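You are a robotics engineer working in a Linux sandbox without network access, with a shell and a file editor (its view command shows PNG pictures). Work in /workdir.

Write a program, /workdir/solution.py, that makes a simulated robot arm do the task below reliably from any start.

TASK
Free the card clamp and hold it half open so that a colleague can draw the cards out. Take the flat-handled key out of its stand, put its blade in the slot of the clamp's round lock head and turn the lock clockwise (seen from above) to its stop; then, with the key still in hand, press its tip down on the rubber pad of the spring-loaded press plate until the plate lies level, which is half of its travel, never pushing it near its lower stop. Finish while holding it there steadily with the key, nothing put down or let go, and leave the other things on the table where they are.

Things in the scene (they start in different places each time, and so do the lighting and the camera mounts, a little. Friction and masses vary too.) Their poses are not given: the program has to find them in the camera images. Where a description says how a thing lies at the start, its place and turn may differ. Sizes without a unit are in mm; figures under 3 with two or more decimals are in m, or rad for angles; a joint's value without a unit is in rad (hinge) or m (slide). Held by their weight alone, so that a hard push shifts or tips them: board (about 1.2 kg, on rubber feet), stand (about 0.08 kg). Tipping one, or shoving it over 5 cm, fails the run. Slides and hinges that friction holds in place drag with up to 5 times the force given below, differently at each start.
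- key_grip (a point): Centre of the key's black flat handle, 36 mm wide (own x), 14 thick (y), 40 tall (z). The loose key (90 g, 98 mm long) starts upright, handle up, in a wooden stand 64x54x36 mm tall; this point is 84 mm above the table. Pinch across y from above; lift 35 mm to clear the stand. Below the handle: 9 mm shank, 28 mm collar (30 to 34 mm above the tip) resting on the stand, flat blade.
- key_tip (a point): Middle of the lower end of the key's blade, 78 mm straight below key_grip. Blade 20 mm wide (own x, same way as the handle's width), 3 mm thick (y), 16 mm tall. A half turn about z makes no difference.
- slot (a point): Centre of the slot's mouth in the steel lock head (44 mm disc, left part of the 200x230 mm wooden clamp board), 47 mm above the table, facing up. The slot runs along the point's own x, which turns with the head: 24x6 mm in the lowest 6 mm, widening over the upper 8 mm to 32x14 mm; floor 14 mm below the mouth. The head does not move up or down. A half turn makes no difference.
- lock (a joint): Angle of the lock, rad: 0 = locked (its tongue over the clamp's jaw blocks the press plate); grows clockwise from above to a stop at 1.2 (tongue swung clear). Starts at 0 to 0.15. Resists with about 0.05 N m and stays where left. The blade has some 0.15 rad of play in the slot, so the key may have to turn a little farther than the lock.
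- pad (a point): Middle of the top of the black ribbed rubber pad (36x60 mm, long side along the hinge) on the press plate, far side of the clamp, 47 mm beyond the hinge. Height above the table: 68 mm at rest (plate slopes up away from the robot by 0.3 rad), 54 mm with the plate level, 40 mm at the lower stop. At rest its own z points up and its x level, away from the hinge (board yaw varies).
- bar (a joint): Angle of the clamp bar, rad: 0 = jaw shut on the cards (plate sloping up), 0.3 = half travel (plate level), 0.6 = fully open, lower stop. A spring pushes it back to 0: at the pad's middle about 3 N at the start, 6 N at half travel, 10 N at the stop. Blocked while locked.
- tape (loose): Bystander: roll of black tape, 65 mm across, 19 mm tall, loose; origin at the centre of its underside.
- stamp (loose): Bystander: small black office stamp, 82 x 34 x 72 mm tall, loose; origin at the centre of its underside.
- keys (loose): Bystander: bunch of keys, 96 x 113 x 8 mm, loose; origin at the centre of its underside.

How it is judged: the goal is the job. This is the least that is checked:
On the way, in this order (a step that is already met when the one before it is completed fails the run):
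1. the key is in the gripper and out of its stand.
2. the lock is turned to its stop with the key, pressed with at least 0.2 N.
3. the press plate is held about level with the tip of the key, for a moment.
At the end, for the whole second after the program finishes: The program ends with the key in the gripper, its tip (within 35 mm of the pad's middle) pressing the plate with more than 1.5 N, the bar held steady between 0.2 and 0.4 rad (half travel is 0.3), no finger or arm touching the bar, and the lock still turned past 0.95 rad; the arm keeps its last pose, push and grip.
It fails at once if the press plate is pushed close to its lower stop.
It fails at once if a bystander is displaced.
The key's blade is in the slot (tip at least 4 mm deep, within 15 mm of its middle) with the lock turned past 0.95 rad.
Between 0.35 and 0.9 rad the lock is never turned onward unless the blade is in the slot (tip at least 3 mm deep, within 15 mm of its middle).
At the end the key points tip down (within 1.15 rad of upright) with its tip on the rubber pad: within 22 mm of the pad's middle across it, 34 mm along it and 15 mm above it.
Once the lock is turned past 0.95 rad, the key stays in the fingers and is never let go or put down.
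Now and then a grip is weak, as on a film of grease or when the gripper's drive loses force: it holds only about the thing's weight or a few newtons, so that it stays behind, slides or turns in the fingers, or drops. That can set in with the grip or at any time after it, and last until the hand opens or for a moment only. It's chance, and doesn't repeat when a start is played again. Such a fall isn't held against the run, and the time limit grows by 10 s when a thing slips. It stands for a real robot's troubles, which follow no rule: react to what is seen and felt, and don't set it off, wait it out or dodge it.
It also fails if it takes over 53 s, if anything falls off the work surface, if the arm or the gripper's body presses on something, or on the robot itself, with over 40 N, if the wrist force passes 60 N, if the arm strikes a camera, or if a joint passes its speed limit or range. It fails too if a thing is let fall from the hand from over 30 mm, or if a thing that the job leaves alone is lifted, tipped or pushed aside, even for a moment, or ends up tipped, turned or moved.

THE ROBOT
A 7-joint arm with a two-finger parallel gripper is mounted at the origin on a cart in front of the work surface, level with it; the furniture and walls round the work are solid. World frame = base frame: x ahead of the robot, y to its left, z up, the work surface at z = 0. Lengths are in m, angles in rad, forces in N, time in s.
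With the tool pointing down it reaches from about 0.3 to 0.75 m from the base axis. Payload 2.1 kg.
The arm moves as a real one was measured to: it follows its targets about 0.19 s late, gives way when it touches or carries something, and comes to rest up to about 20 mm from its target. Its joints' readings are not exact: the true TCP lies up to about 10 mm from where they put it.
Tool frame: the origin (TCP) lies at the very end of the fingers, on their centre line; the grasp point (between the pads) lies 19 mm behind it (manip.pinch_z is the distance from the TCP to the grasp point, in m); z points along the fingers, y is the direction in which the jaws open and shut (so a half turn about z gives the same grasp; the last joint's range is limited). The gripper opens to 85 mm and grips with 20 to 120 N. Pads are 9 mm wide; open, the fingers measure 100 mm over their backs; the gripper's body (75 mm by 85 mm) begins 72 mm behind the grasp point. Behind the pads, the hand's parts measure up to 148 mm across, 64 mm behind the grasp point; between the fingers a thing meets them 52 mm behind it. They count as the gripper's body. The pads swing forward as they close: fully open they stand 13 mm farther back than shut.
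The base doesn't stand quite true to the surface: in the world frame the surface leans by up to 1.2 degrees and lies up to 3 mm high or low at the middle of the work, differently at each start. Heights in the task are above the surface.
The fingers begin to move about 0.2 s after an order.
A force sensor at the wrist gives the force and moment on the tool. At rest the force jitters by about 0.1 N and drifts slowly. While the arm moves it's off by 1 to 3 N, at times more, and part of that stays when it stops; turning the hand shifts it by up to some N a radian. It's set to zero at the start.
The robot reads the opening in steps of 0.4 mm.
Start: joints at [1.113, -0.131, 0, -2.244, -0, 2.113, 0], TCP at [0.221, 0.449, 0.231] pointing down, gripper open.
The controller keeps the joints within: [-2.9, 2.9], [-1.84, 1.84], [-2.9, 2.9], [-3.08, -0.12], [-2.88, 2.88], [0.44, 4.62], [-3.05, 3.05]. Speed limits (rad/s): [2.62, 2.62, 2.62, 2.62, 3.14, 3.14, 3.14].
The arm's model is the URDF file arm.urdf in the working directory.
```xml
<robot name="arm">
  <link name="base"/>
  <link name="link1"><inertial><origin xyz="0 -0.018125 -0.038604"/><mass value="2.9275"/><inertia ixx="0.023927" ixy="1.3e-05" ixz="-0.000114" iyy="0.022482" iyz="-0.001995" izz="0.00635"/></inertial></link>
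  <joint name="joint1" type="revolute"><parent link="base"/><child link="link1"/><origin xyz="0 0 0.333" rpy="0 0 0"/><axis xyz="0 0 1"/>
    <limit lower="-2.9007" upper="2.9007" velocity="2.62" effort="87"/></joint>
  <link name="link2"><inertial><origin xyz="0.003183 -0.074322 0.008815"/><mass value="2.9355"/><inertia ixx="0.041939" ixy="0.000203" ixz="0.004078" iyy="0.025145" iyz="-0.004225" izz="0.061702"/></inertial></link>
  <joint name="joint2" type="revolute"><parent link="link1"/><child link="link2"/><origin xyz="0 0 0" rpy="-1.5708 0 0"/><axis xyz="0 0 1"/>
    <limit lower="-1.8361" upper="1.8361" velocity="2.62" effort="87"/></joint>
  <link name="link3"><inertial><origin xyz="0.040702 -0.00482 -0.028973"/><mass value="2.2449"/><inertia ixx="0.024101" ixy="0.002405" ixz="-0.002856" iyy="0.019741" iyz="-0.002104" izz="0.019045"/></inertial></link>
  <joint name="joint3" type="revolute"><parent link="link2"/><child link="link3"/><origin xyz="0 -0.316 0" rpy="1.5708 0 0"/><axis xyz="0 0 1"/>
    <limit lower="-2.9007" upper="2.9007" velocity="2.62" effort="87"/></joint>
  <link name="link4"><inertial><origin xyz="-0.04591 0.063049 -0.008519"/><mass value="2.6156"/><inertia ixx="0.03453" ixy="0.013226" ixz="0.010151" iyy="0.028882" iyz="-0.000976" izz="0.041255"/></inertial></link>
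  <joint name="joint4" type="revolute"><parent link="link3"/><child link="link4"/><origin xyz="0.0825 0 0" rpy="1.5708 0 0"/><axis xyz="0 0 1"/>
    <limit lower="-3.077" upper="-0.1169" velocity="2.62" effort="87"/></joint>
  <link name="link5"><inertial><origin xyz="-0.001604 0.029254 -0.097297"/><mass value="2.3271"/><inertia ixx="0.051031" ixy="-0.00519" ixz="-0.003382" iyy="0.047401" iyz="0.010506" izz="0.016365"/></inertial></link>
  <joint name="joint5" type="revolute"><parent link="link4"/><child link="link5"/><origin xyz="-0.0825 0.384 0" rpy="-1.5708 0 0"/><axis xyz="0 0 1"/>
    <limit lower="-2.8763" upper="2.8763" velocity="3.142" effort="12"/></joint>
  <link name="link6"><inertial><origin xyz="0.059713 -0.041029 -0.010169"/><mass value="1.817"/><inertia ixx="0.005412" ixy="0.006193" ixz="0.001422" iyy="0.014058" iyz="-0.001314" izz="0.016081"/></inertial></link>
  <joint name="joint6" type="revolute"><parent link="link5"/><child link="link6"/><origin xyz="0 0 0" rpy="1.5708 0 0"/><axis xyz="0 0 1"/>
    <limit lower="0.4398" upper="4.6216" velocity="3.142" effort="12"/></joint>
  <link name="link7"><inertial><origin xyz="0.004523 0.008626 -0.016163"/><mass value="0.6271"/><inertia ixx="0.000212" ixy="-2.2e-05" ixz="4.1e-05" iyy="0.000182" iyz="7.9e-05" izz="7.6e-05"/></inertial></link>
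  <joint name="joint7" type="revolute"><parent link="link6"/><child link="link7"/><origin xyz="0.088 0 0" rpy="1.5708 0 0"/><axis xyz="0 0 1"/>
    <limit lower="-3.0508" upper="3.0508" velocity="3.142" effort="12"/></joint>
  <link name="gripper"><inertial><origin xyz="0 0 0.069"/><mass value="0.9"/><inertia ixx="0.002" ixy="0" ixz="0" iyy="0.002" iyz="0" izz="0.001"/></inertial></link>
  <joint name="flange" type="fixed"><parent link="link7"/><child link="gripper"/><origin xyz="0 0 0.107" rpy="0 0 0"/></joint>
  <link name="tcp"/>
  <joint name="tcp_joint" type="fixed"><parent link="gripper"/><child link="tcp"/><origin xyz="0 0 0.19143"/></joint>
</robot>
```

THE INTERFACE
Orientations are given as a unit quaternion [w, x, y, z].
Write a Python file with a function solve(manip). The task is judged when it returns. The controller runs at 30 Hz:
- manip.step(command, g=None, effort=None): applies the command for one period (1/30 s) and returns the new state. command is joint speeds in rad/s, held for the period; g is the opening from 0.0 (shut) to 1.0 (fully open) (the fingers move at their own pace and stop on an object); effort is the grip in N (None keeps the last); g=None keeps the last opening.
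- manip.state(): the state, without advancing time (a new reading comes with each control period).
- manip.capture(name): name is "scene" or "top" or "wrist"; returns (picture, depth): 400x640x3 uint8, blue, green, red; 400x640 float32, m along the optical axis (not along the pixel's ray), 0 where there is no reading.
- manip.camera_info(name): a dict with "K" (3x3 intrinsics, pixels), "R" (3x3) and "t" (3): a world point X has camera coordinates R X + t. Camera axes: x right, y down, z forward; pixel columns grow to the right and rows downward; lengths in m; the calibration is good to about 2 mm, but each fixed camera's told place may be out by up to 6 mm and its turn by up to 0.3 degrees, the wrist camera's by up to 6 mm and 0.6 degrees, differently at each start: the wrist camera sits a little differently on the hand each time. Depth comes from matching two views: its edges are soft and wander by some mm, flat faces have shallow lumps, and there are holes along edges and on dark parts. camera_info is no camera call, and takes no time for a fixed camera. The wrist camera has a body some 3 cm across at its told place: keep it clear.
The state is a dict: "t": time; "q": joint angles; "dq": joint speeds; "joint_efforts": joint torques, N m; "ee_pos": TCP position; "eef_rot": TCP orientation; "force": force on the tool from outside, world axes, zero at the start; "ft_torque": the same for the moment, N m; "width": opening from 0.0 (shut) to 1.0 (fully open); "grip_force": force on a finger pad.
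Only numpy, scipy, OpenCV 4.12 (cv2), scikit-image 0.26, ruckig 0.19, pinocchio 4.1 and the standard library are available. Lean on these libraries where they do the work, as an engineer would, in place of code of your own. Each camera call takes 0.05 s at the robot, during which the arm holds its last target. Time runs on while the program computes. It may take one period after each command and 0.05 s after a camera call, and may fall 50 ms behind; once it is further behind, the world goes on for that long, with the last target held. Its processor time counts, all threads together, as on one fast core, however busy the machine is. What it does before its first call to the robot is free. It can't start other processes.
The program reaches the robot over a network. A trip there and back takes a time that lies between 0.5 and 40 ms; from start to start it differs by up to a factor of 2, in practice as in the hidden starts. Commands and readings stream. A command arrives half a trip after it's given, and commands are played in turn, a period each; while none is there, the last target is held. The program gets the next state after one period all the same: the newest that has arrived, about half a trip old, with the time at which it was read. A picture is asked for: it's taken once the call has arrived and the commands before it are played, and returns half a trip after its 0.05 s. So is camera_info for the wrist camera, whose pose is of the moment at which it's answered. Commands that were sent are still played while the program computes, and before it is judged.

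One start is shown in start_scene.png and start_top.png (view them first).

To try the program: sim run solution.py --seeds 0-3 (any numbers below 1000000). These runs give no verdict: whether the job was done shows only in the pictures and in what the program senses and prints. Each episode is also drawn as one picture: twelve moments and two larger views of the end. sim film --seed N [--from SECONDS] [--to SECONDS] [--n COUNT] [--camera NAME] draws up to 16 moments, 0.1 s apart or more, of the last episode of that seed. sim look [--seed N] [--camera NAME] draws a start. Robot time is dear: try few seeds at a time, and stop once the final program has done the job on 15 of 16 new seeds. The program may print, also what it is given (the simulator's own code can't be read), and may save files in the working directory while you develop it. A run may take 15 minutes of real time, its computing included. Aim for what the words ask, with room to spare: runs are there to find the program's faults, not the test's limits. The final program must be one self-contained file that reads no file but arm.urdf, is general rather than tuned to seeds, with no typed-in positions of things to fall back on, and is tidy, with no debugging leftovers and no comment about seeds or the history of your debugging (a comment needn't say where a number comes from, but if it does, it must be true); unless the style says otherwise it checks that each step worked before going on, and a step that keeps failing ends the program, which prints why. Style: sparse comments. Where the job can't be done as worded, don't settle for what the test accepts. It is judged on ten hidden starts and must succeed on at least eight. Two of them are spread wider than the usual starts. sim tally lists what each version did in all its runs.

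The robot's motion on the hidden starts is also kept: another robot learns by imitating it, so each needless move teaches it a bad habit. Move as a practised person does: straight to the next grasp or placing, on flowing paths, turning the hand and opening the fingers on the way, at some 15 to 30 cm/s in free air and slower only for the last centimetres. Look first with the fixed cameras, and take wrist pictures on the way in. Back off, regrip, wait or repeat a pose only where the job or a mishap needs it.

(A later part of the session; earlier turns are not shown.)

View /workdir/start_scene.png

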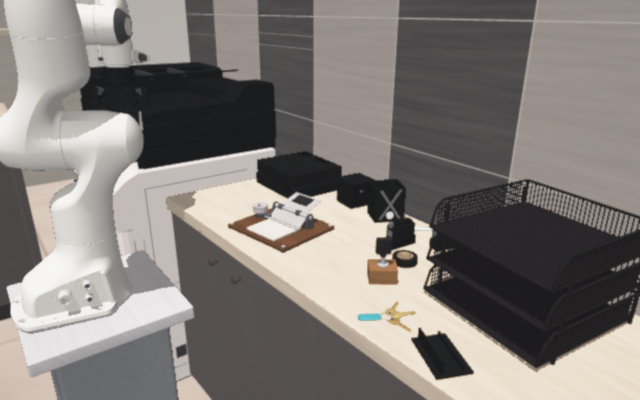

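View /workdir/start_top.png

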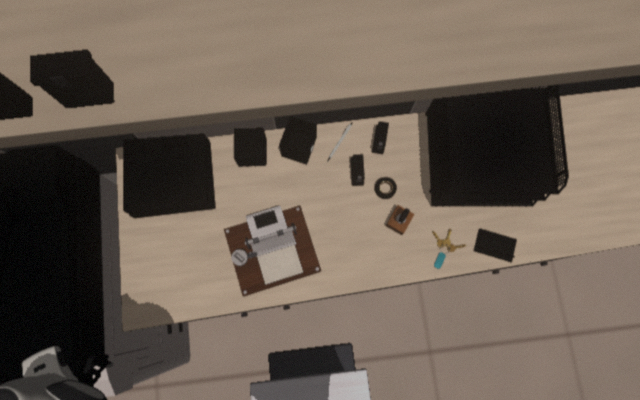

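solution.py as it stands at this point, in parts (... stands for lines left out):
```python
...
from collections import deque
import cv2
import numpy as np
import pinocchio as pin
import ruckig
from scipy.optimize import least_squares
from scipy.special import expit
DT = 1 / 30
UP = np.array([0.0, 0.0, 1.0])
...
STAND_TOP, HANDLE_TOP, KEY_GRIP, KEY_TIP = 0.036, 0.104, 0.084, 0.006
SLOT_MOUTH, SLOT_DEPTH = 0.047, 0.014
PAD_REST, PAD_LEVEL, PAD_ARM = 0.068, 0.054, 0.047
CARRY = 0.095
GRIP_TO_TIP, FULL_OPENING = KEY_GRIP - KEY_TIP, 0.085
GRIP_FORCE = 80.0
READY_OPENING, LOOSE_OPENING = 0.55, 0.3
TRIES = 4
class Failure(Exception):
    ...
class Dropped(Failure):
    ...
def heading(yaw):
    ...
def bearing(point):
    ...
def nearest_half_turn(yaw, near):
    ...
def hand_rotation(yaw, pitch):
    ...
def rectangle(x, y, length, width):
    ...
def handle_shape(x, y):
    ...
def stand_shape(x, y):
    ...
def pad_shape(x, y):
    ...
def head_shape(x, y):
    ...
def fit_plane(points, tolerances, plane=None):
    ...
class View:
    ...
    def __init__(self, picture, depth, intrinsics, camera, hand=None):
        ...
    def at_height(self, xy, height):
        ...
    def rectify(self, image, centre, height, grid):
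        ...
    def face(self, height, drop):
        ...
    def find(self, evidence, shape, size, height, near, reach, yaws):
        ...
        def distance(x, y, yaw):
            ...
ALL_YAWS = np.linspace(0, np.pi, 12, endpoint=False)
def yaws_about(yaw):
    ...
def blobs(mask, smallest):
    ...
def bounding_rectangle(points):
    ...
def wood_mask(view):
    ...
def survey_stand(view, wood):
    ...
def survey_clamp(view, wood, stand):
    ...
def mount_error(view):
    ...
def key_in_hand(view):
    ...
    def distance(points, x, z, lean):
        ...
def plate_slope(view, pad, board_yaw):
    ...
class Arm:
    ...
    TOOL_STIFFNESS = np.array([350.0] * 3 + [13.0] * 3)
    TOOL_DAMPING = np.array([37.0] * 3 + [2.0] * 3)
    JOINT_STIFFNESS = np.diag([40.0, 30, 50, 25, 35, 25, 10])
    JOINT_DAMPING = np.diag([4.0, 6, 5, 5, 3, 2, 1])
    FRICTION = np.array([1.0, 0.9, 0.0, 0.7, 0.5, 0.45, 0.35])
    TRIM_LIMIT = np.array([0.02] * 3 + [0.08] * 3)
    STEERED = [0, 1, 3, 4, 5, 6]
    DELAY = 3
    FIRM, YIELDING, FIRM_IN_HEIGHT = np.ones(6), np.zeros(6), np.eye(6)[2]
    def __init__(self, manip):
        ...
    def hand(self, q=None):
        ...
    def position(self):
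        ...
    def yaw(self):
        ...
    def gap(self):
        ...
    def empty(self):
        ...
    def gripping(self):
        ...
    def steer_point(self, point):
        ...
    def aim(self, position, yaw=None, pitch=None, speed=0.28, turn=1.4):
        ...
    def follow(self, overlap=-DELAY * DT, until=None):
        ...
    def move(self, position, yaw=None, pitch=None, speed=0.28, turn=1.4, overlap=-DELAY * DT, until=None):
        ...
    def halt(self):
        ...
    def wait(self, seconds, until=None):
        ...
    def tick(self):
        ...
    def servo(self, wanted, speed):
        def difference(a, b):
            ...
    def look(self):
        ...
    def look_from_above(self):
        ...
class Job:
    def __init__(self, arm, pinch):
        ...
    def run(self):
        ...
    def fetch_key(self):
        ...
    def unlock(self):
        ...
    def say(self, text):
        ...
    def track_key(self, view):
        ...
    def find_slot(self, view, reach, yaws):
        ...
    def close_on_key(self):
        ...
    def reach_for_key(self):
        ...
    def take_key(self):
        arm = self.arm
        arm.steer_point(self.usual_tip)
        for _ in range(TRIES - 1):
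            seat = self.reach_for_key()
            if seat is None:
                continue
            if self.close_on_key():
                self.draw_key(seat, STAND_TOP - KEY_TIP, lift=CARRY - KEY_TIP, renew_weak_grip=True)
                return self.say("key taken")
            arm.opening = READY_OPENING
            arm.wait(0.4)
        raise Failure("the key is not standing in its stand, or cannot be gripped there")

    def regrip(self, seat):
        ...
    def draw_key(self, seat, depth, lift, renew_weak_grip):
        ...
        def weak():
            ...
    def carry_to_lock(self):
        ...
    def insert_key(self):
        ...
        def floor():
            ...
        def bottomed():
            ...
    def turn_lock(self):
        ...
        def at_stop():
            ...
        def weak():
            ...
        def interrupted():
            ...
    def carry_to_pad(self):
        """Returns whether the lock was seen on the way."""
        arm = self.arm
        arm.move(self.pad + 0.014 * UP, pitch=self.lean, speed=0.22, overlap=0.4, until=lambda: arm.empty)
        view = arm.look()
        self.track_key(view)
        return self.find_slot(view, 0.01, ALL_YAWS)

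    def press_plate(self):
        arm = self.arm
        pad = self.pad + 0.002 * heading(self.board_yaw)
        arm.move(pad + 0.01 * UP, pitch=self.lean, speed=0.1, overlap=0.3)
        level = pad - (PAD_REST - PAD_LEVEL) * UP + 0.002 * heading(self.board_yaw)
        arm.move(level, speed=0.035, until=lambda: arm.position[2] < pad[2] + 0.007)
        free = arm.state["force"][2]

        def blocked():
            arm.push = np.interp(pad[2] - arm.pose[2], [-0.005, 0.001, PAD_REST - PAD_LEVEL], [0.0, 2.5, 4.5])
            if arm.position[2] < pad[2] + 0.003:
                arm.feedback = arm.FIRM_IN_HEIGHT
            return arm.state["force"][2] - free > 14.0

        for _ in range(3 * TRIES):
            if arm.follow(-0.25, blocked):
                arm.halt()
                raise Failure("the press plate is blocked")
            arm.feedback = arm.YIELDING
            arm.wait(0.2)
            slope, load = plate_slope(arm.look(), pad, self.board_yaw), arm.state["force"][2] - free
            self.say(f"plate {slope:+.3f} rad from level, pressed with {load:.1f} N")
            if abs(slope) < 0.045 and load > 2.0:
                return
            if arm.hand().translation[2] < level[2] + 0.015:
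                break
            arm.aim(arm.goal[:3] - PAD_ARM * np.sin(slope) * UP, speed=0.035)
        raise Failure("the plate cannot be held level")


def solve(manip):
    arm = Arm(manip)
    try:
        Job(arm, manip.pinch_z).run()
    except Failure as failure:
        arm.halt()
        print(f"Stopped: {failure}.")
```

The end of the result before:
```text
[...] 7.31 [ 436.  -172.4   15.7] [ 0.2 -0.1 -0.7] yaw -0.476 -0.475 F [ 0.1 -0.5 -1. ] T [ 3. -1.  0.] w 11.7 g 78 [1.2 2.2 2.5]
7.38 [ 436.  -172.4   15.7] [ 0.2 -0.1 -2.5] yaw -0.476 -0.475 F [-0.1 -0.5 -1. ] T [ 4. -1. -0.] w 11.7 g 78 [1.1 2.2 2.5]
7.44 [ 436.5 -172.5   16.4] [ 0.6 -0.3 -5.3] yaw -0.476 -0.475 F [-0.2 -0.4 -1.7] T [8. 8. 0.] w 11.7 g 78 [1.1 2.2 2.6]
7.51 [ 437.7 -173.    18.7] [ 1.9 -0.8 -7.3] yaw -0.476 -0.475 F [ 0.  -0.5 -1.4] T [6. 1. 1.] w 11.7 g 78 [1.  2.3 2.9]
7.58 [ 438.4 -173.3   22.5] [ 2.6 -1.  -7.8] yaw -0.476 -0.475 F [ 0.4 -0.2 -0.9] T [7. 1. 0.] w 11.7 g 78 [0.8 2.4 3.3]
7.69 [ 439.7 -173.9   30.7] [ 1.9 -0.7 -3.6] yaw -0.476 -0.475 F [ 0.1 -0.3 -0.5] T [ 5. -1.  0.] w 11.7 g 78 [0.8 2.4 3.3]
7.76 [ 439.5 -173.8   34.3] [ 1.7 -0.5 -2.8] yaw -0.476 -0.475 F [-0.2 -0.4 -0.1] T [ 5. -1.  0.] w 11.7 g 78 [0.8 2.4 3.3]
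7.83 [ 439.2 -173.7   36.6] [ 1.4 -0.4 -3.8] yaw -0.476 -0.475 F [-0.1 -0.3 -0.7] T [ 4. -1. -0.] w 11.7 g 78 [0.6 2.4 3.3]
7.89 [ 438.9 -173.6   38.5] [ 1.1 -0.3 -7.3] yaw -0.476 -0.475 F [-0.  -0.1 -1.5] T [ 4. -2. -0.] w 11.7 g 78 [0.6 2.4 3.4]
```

```bash
cd /workdir; sed -i 's/^TRIES = 4/TRIES = 5/; s/for _ in range(TRIES - 1):/for _ in range(3):/; s/range(3 \* TRIES)/range(12)/' solution.py; echo "press_plate 0.6 99 14.9" > dev/fault.txt; sim run dev/rec.py --seeds 21;python dev/show.py 15565 11.9 30 6
```

View /workdir/m.png

```text
seed 21: ran (14.25 s)
  peaks (forces smoothed over 0.04 s; joint_speed as a share of its limit): {'wrist_N': 6.77, 'joint_speed': 0.43}
  printed:
      5.0 s: key taken
      7.6 s: blade 14 mm deep
      9.7 s: key turned by 1.43 rad
     11.4 s: lock seen turned by 1.17 rad
     12.9 s: plate +0.034 rad from level, pressed with 5.2 N
    tag 15565 weak [] [] 0
seed 21 drawn, picture: /workdir/pics/film_26_21.png
1 run
11.90 [610.5 -73.2  77.9] [-3.6  2.7  1.6] yaw -1.297 -1.297 F [-0.5 -0.2 -1.3] T [ 5. -9.  0.] w 11.7 g 78 [ 0.7 -1.3  5.9]
12.10 [611.8 -75.6  73.6] [-2.7  0.7  4.2] yaw -1.297 -1.300 F [-0.8  0.4  2.7] T [33. 11. -0.] w 11.7 g 79 [ 0.7 -1.3  5.8]
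12.30 [613.6 -76.   66.8] [-1.5  0.6  4.1] yaw -1.297 -1.300 F [-0.2  0.1  3.7] T [15. -3. -0.] w 14.9 g 4 [ 0.7 -1.3  4.8]
12.50 [614.7 -76.1  61.1] [-0.5  0.6 -0.3] yaw -1.297 -1.300 F [-0.5 -0.5  4.2] T [-9.  5. -0.] w 14.9 g 4 [ 0.7 -1.3  4.3]
12.70 [614.7 -76.1  61.1] [-0.5  0.6 -0.3] yaw -1.297 -1.300 F [-0.6 -0.6  4.6] T [-9.  9.  1.] w 14.9 g 4 [ 0.7 -1.3  4.5]
12.90 [614.7 -76.1  61.1] [-0.5  0.6 -0.3] yaw -1.297 -1.300 F [-0.5 -0.6  4.4] T [-9.  7.  1.] w 14.9 g 4 [ 0.7 -1.3  4.5]
```

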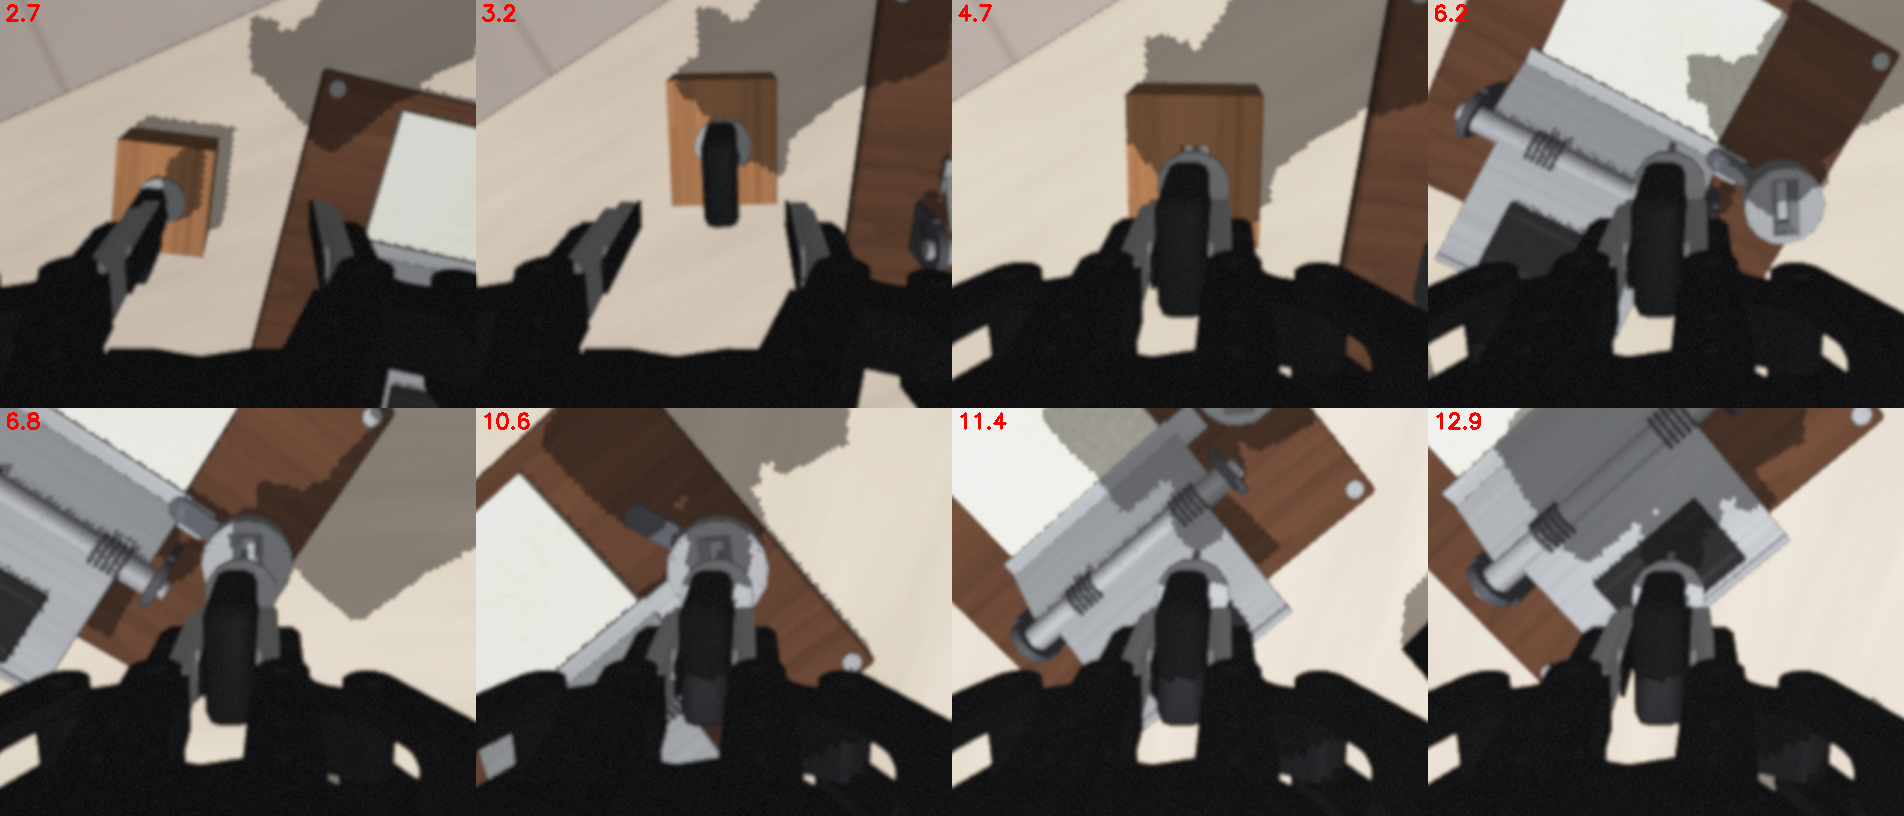

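```bash
cd /workdir; echo "press_plate 0.6 99 16" > dev/fault.txt; sim run dev/rec.py --seeds 21;python dev/show.py 15565 11.9 30 6; cp m.png m2.png; echo "carry_to_lock -0.1 0.5 18" > dev/fault.txt; sim run dev/rec.py --seeds 23
```

View /workdir/m2.png

```text
seed 21: ran (18.82 s)
  peaks (forces smoothed over 0.04 s; joint_speed as a share of its limit): {'wrist_N': 6.77, 'joint_speed': 0.43}
  printed:
      5.0 s: key taken
      7.6 s: blade 14 mm deep
      9.7 s: key turned by 1.43 rad
     11.4 s: lock seen turned by 1.17 rad
     12.9 s: plate +0.312 rad from level, pressed with 0.7 N
     14.1 s: plate +0.313 rad from level, pressed with 0.6 N
     15.3 s: plate +0.315 rad from level, pressed with 0.7 N
     16.4 s: plate +0.295 rad from level, pressed with 2.9 N
     17.5 s: plate +0.103 rad from level, pressed with 5.1 N
    Stopped: the plate cannot be held level.
    tag 15565 weak [] [] 0
seed 21 drawn, picture: /workdir/pics/film_27_21.png
1 run
11.90 [610.5 -73.2  77.9] [-3.6  2.7  1.6] yaw -1.297 -1.297 F [-0.5 -0.2 -1.3] T [ 5. -9.  0.] w 11.7 g 78 [ 0.7 -1.3  5.9]
12.10 [611.8 -75.6  73.6] [-2.7  0.7  4.2] yaw -1.297 -1.300 F [-0.8  0.4  2.7] T [33. 11. -0.] w 11.7 g 79 [ 0.7 -1.3  5.8]
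12.30 [613.5 -75.9  66.6] [-1.6  0.7  4. ] yaw -1.297 -1.300 F [ 0.1 -0.1  1.4] T [ 11. -13.   0.] w 16.0 g 0 [ 0.7 -1.3  4.8]
12.50 [612.2 -75.8  55.5] [-2.9  0.9 -5.9] yaw -1.297 -1.300 F [-0.2 -0.3 -0.3] T [ 6. -9. -1.] w 16.0 g 0 [ 0.7 -1.3  5.3]
12.70 [612.3 -75.8  54.9] [-2.8  0.9 -6.5] yaw -1.297 -1.300 F [-0.3 -0.3 -0. ] T [  3. -10.   1.] w 16.0 g 0 [ 0.7 -1.3  8.6]
12.90 [613.4 -75.9  56. ] [-1.7  0.7 -5.4] yaw -1.297 -1.300 F [-0.3 -0.5 -0. ] T [  3. -10.   1.] w 16.0 g 0 [ 0.7 -1.3  8.6]
13.15 [613.4 -75.9  56. ] [-1.7  0.7 -2.2] yaw -1.297 -1.300 F [-0.2 -0.4  0.1] T [ 3. -9.  0.] w 16.0 g 0 [ 0.7 -1.3  9.4]
13.35 [612.7 -75.9  53.6] [-2.4  0.8  2.4] yaw -1.297 -1.300 F [-0.  -0.3  0.3] T [  4. -10.   0.] w 16.0 g 0 [ 0.7 -1.3 10.3]
13.55 [612.4 -75.8  45.8] [-2.7  0.8 -1.2] yaw -1.297 -1.300 F [-0.3 -0.6 -0.4] T [  5. -11.  -0.] w 16.0 g 0 [ 0.7 -1.3 10.4]
13.75 [612.2 -75.8  44.4] [-2.9  0.9 -2.6] yaw -1.297 -1.300 F [ 0.2 -0.4  0.1] T [  4. -11.  -1.] w 16.0 g 0 [ 0.7 -1.3 11.6]
13.95 [612.3 -75.8  44.5] [-2.8  0.9 -2.4] yaw -1.297 -1.300 F [ 0.  -0.4  0.2] T [  4. -10.  -0.] w 16.0 g 0 [ 0.7 -1.3 12.2]
14.21 [612.3 -75.8  44.6] [-2.8  0.9 -1.9] yaw -1.297 -1.300 F [ 0.2 -0.5  0.2] T [  4. -11.  -2.] w 16.0 g 0 [ 0.7 -1.3 12.2]
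14.41 [612.  -75.8  43.4] [-3.1  0.9  3.2] yaw -1.297 -1.300 F [-0.2 -0.4  0.2] T [  4. -10.  -0.] w 16.0 g 0 [ 0.7 -1.3 12.6]
14.61 [612.4 -75.8  36.6] [-2.7  0.9  3.1] yaw -1.297 -1.299 F [ 0.  -0.2 -0. ] T [  3. -10.  -0.] w 16.0 g 0 [ 0.7 -1.3 12. ]
14.81 [612.2 -75.8  31. ] [-2.9  0.9 -1.5] yaw -1.297 -1.299 F [-0.5 -0.5 -0.3] T [ 4. -8.  0.] w 16.0 g 0 [ 0.7 -1.3 12.1]
15.01 [612.2 -75.8  31. ] [-2.9  0.9 -1.5] yaw -1.297 -1.299 F [-0.2 -0.4  0.2] T [  4. -11.   0.] w 16.0 g 0 [ 0.7 -1.3 12.8]
15.21 [612.2 -75.8  31. ] [-2.9  0.9 -1.4] yaw -1.297 -1.299 F [-0.3 -0.3 -0.1] T [  4. -10.   1.] w 16.0 g 0 [ 0.7 -1.3 12.8]
15.46 [612.2 -75.7  31. ] [-3.   0.9  1.7] yaw -1.297 -1.299 F [-0.2 -0.4  0.2] T [  4. -10.  -0.] w 16.0 g 0 [ 0.7 -1.3 13. ]
15.66 [612.4 -75.8  26.4] [-2.7  0.9  4.2] yaw -1.297 -1.299 F [ 0.1 -0.3  0.5] T [  4. -11.   0.] w 16.0 g 0 [ 0.7 -1.3 12.6]
15.86 [613.1 -75.9  18.5] [-2.   0.8  0.5] yaw -1.297 -1.299 F [-0.3 -1.2  2.3] T [-21.  -1.  -0.] w 16.0 g 1 [ 0.7 -1.3 12. ]
16.06 [613.3 -76.1  18.3] [-1.8  0.6  0.3] yaw -1.297 -1.299 F [-1.2 -0.7  2.3] T [-3. 19. -0.] w 16.0 g 1 [ 0.7 -1.3 11.9]
16.26 [613.3 -76.1  18.2] [-1.8  0.6  0.3] yaw -1.297 -1.299 F [-1.2 -0.6  2.4] T [-4. 21.  0.] w 16.0 g 1 [ 0.7 -1.3 11.8]
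16.51 [613.3 -76.1  18.2] [-1.8  0.6  0.8] yaw -1.297 -1.299 F [-1.2 -0.7  2.4] T [-4. 20. -0.] w 16.0 g 1 [ 0.7 -1.3 11.8]
16.71 [613.5 -76.2  16.9] [-1.6  0.4  5.7] yaw -1.297 -1.299 F [-0.7 -1.6  3.2] T [-27.   2.  -1.] w 16.0 g 1 [ 0.7 -1.3 11.3]
16.91 [615.3 -77.3  11.4] [ 0.2 -0.7  6.5] yaw -1.297 -1.301 F [-0.3 -1.8  3.9] T [-36. -12.  -1.] w 16.0 g 2 [ 0.7 -1.3  9.3]
17.11 [616.3 -77.9   7.6] [ 1.2 -1.3  3.3] yaw -1.297 -1.301 F [-0.4 -1.6  4.4] T [-35.  -6.  -1.] w 16.0 g 2 [ 0.7 -1.3  7.3]
17.31 [616.4 -78.    7. ] [ 1.3 -1.4  2.7] yaw -1.297 -1.301 F [-0.3 -1.7  4.6] T [-38.  -9.  -1.] w 16.0 g 2 [ 0.7 -1.3  5.9]
seed 23: ran (10.33 s)
  peaks (forces smoothed over 0.04 s; joint_speed as a share of its limit): {'wrist_N': 3.36, 'joint_speed': 0.26}
  printed:
      5.1 s: key taken
      5.8 s: the key has dropped, looking for it in its stand
    Stopped: the key is not standing in its stand, or cannot be gripped there.
    tag 77655 weak [] [] 0
seed 23 drawn, picture: /workdir/pics/film_28_23.png
1 run
```

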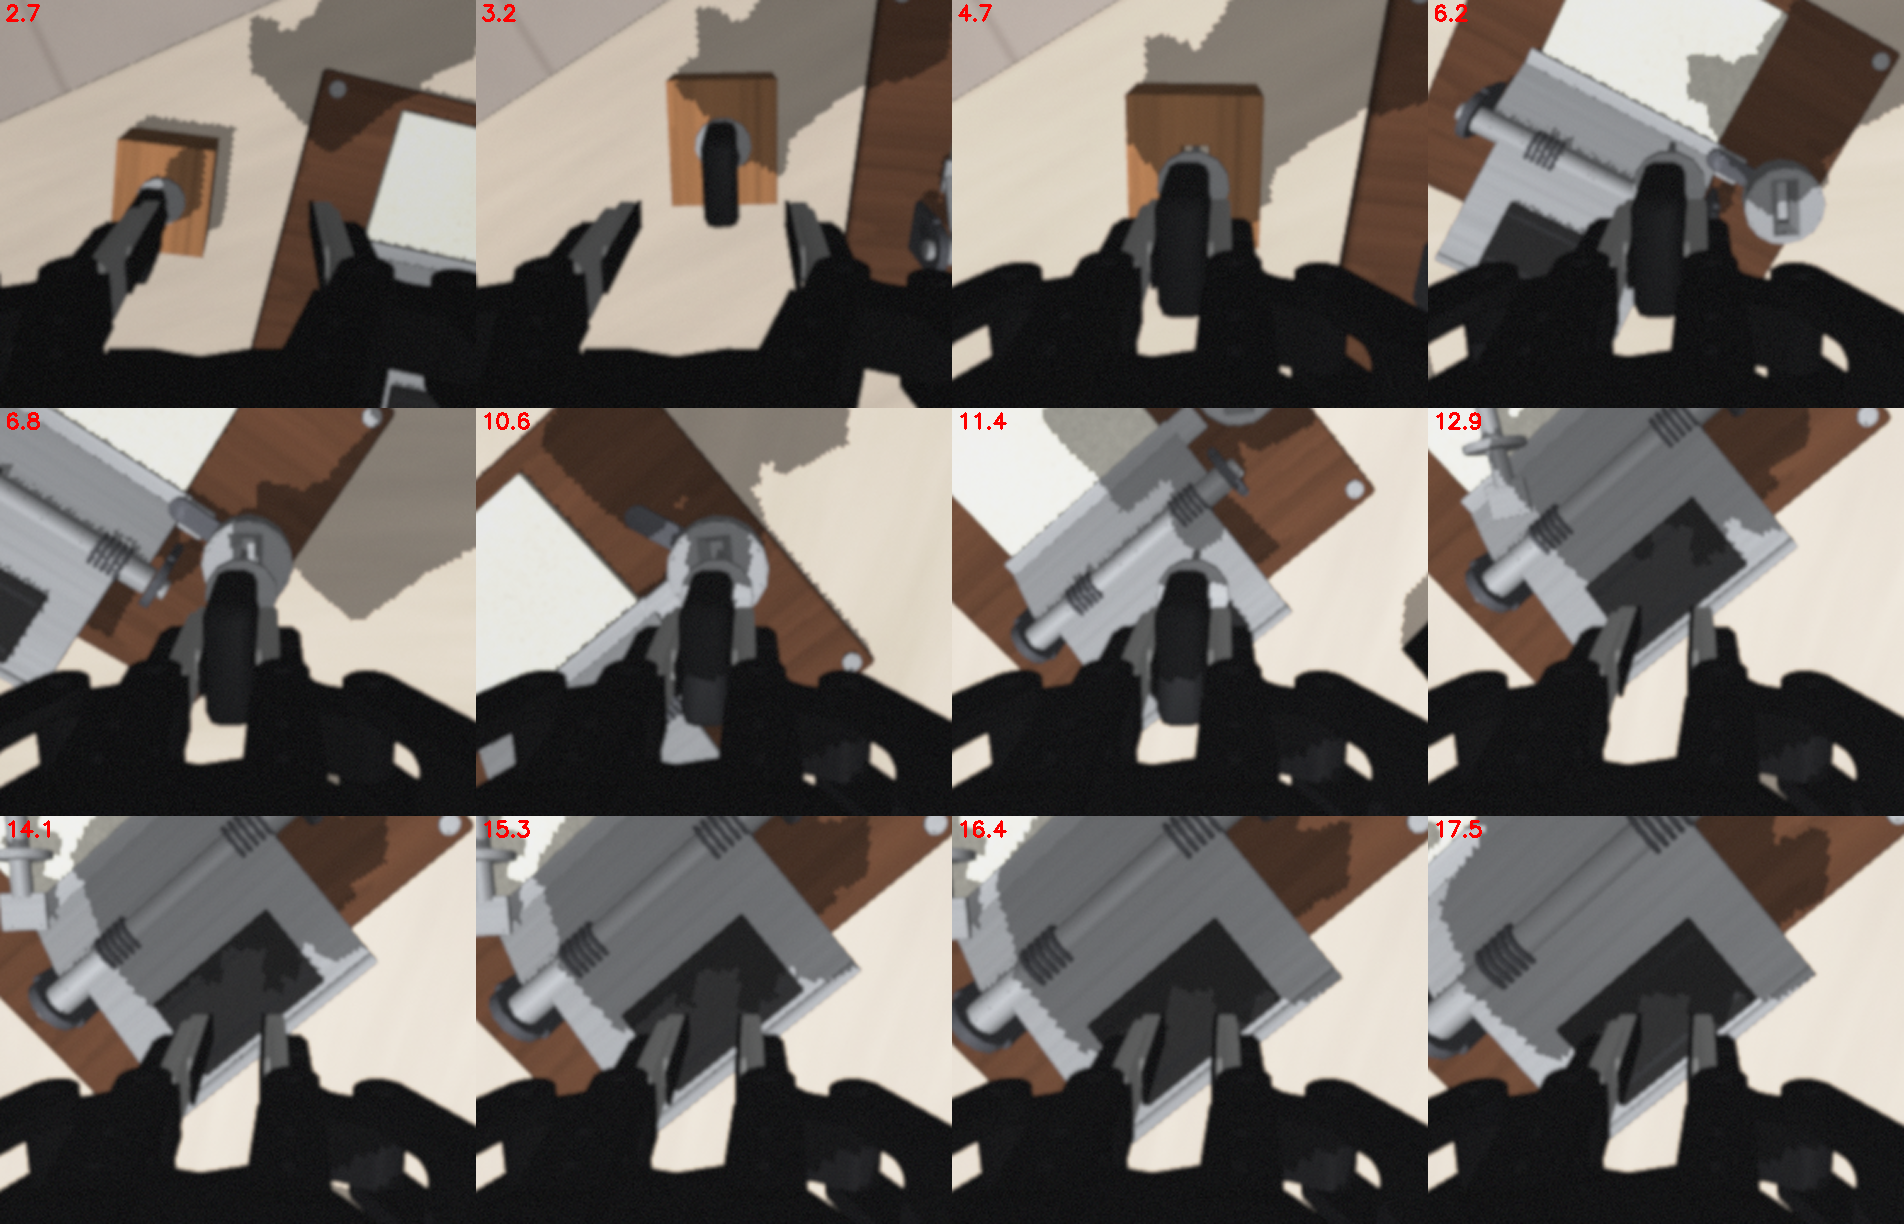

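```bash
cd /workdir; python - <<'E'
s=open('solution.py').read()
def rep(a,b):
    global s
    assert s.count(a)==1,(a,s.count(a));s=s.replace(a,b)
rep("""        arm.move(self.pad + 0.014 * UP, pitch=self.lean, speed""","""        # Parallel to the hinge the blade stands on its whole edge, and the slope cannot pivot it in the fingers.
        yaw = max(nearest_half_turn(self.board_yaw + np.pi / 2, arm.goal[3]), bearing(self.pad) - 2.7)
        arm.move(self.pad + 0.014 * UP, yaw, self.lean, speed""")
i=s.index("    def press_plate");j=s.index("def solve")
s=s[:i]+'''    def press_plate(self):
        arm = self.arm
        travel = PAD_REST - PAD_LEVEL + 0.001
        outward = 0.002 * heading(self.board_yaw)
        pad = self.pad + outward
        arm.move(pad + 0.01 * UP, pitch=self.lean, speed=0.1, overlap=0.3)
        arm.move(pad + outward - travel * UP, speed=0.035, until=lambda: arm.position[2] < pad[2] + 0.006)
        free = arm.state["force"][2]

        def lean_on_plate():
            arm.push = np.interp(pad[2] - arm.pose[2], [-0.003, 0.002, travel], [0.0, 2.5, 4.5])
            if arm.position[2] < pad[2] + 0.002:
                arm.feedback = arm.FIRM_IN_HEIGHT
            return arm.empty or arm.state["force"][2] - free > 14.0

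        for _ in range(2 * TRIES):
            if arm.follow(-0.25, lean_on_plate) and not arm.empty:
                raise Failure("the press plate is blocked")
            arm.feedback = arm.YIELDING
            arm.wait(0.2, lambda: arm.empty)
            view = arm.look()
            self.track_key(view)
            slope, load = plate_slope(view, pad, self.board_yaw), arm.state["force"][2] - free
            self.say(f"plate {slope:+.3f} rad from level, pressed with {load:.1f} N")
            if abs(slope) < 0.045 and load > 2.0:
                return
            if abs(self.lean) > 0.6 or arm.point[2] < 0.025:
                raise Failure("the key has slipped too far to press with")
            arm.aim(np.r_[arm.goal[:2], arm.position[2] - PAD_ARM * np.sin(slope)], speed=0.035)
        raise Failure("the plate cannot be held level")


'''+s[j:]
open('solution.py','w').write(s)
E
echo "press_plate 0.6 99 15.4" > dev/fault.txt; sim run dev/rec.py --seeds 21;python dev/show.py 15565 10.3 30 5
```

View /workdir/m.png

```text
seed 21: ran (15.21 s)
  peaks (forces smoothed over 0.04 s; joint_speed as a share of its limit): {'wrist_N': 6.77, 'joint_speed': 0.43}
  printed:
      5.0 s: key taken
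      7.6 s: blade 14 mm deep
      9.7 s: key turned by 1.43 rad
     11.5 s: lock seen turned by 1.17 rad
     13.1 s: plate +0.052 rad from level, pressed with 6.0 N
     13.9 s: plate +0.026 rad from level, pressed with 6.4 N
    tag 15565 weak [] [] 0
seed 21 drawn, picture: /workdir/pics/film_29_21.png
1 run
10.40 [606.4  50.8  40.8] [ 1.5 -0.6 -5.9] yaw -1.297 -1.293 F [-0.9 -0.6 -1.7] T [-7. 15.  1.] w 11.7 g 78 [1.5 0.7 4.8]
10.62 [608.6  50.9  53.9] [ 3.6 -0.4 -3.1] yaw -1.297 -1.293 F [ 0.1  0.  -0.5] T [ 3. -7. -0.] w 11.7 g 78 [1.5 0.7 4.8]
10.78 [608.5  52.3  59.4] [ 3.5  2.1 -5.4] yaw -1.305 -1.291 F [-0.2 -0.2 -0.9] T [ 5. -7.  0.] w 11.7 g 78 [0.9 0.8 4.9]
10.95 [608.   49.8  69.2] [ 2.4 10.3 -9.6] yaw -1.381 -1.324 F [-0.7  1.  -1.4] T [16. -7.  0.] w 11.7 g 78 [0.4 0.4 5.4]
11.12 [609.   29.2  85.6] [ 1.9 14.1 -2.7] yaw -1.552 -1.461 F [-0.2  0.3 -0.1] T [12. -8. -0.] w 11.7 g 78 [ 0.1 -0.1  5.8]
11.28 [609.4  -5.6  90.5] [ 0.3 11.8  1.1] yaw -1.781 -1.685 F [ 0.4 -0.9 -1.3] T [ -2. -10.   0.] w 11.7 g 78 [-0.1 -0.2  5.7]
11.45 [608.7 -38.3  89.4] [-2.1  9.5 -0.4] yaw -1.996 -1.922 F [-0.9 -0.6 -1.7] T [ -6. -10.  -0.] w 11.7 g 78 [-0.   0.   5.6]
11.67 [611.4 -62.9  88.6] [-0.9  4.9  0.1] yaw -2.127 -2.108 F [-0.3 -0.5 -1.3] T [ -7. -12.   0.] w 11.7 g 78 [-0.   0.2  5.7]
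11.83 [612.1 -70.5  84.7] [-1.7  5.6  2.3] yaw -2.167 -2.163 F [-0.  -0.7 -0.3] T [ -6. -16.   1.] w 11.7 g 78 [ 0.1 -0.2  5.9]
12.00 [610.2 -74.3  78.1] [-4.2  2.3  1.6] yaw -2.167 -2.168 F [-0.7  0.1 -0.8] T [  1. -12.  -0.] w 11.7 g 78 [ 1.  -1.4  6.2]
12.17 [611.9 -77.1  74. ] [-2.8 -0.2  3.4] yaw -2.167 -2.172 F [-0.8  1.1  1.9] T [47. -3. -1.] w 11.7 g 79 [ 1.2 -1.6  6.2]
12.33 [613.1 -77.1  70. ] [-1.9 -0.   5.2] yaw -2.167 -2.172 F [-0.3 -0.4  3.4] T [  0. -20.  -0.] w 14.6 g 3 [ 1.2 -1.6  5.5]
12.50 [615.4 -77.4  63.6] [ 0.1 -0.1  3. ] yaw -2.167 -2.172 F [-0.5 -0.6  4.2] T [ -5. -13.  -0.] w 15.3 g 2 [ 1.2 -1.6  4.4]
12.67 [616.1 -77.5  60.4] [ 0.7 -0.2 -0. ] yaw -2.167 -2.172 F [-0.5 -0.4  4.4] T [ -5. -11.  -1.] w 15.3 g 2 [ 1.2 -1.6  4. ]
12.83 [616.1 -77.5  60.4] [ 0.7 -0.2 -0. ] yaw -2.167 -2.172 F [-0.4 -0.3  4.6] T [ -5. -13.  -0.] w 15.3 g 2 [ 1.2 -1.6  4. ]
13.00 [616.1 -77.5  60.4] [ 0.7 -0.2 -0. ] yaw -2.167 -2.172 F [-0.4 -0.3  4.7] T [ -5. -13.   0.] w 15.3 g 2 [ 1.2 -1.6  4. ]
13.22 [615.  -79.1  62.7] [ 0.7 -0.2  0.9] yaw -2.167 -2.172 F [-0.4 -0.5  4.7] T [ -6. -13.   0.] w 15.3 g 2 [ 1.2 -1.6  4. ]
13.38 [614.9 -79.1  61.8] [ 0.7 -0.2  1.6] yaw -2.167 -2.172 F [-0.3 -0.3  4.7] T [ -6. -12.   0.] w 15.3 g 2 [ 1.2 -1.6  3.7]
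13.55 [615.1 -79.1  61.5] [ 0.8 -0.2  1.3] yaw -2.167 -2.172 F [-0.4 -0.3  4.9] T [ -5. -11.   0.] w 15.3 g 2 [ 1.2 -1.6  3.1]
13.72 [615.  -79.1  61.3] [ 0.7 -0.2  1.1] yaw -2.167 -2.172 F [-0.3 -0.4  4.9] T [ -6. -12.   0.] w 15.3 g 2 [ 1.2 -1.6  2.8]
```

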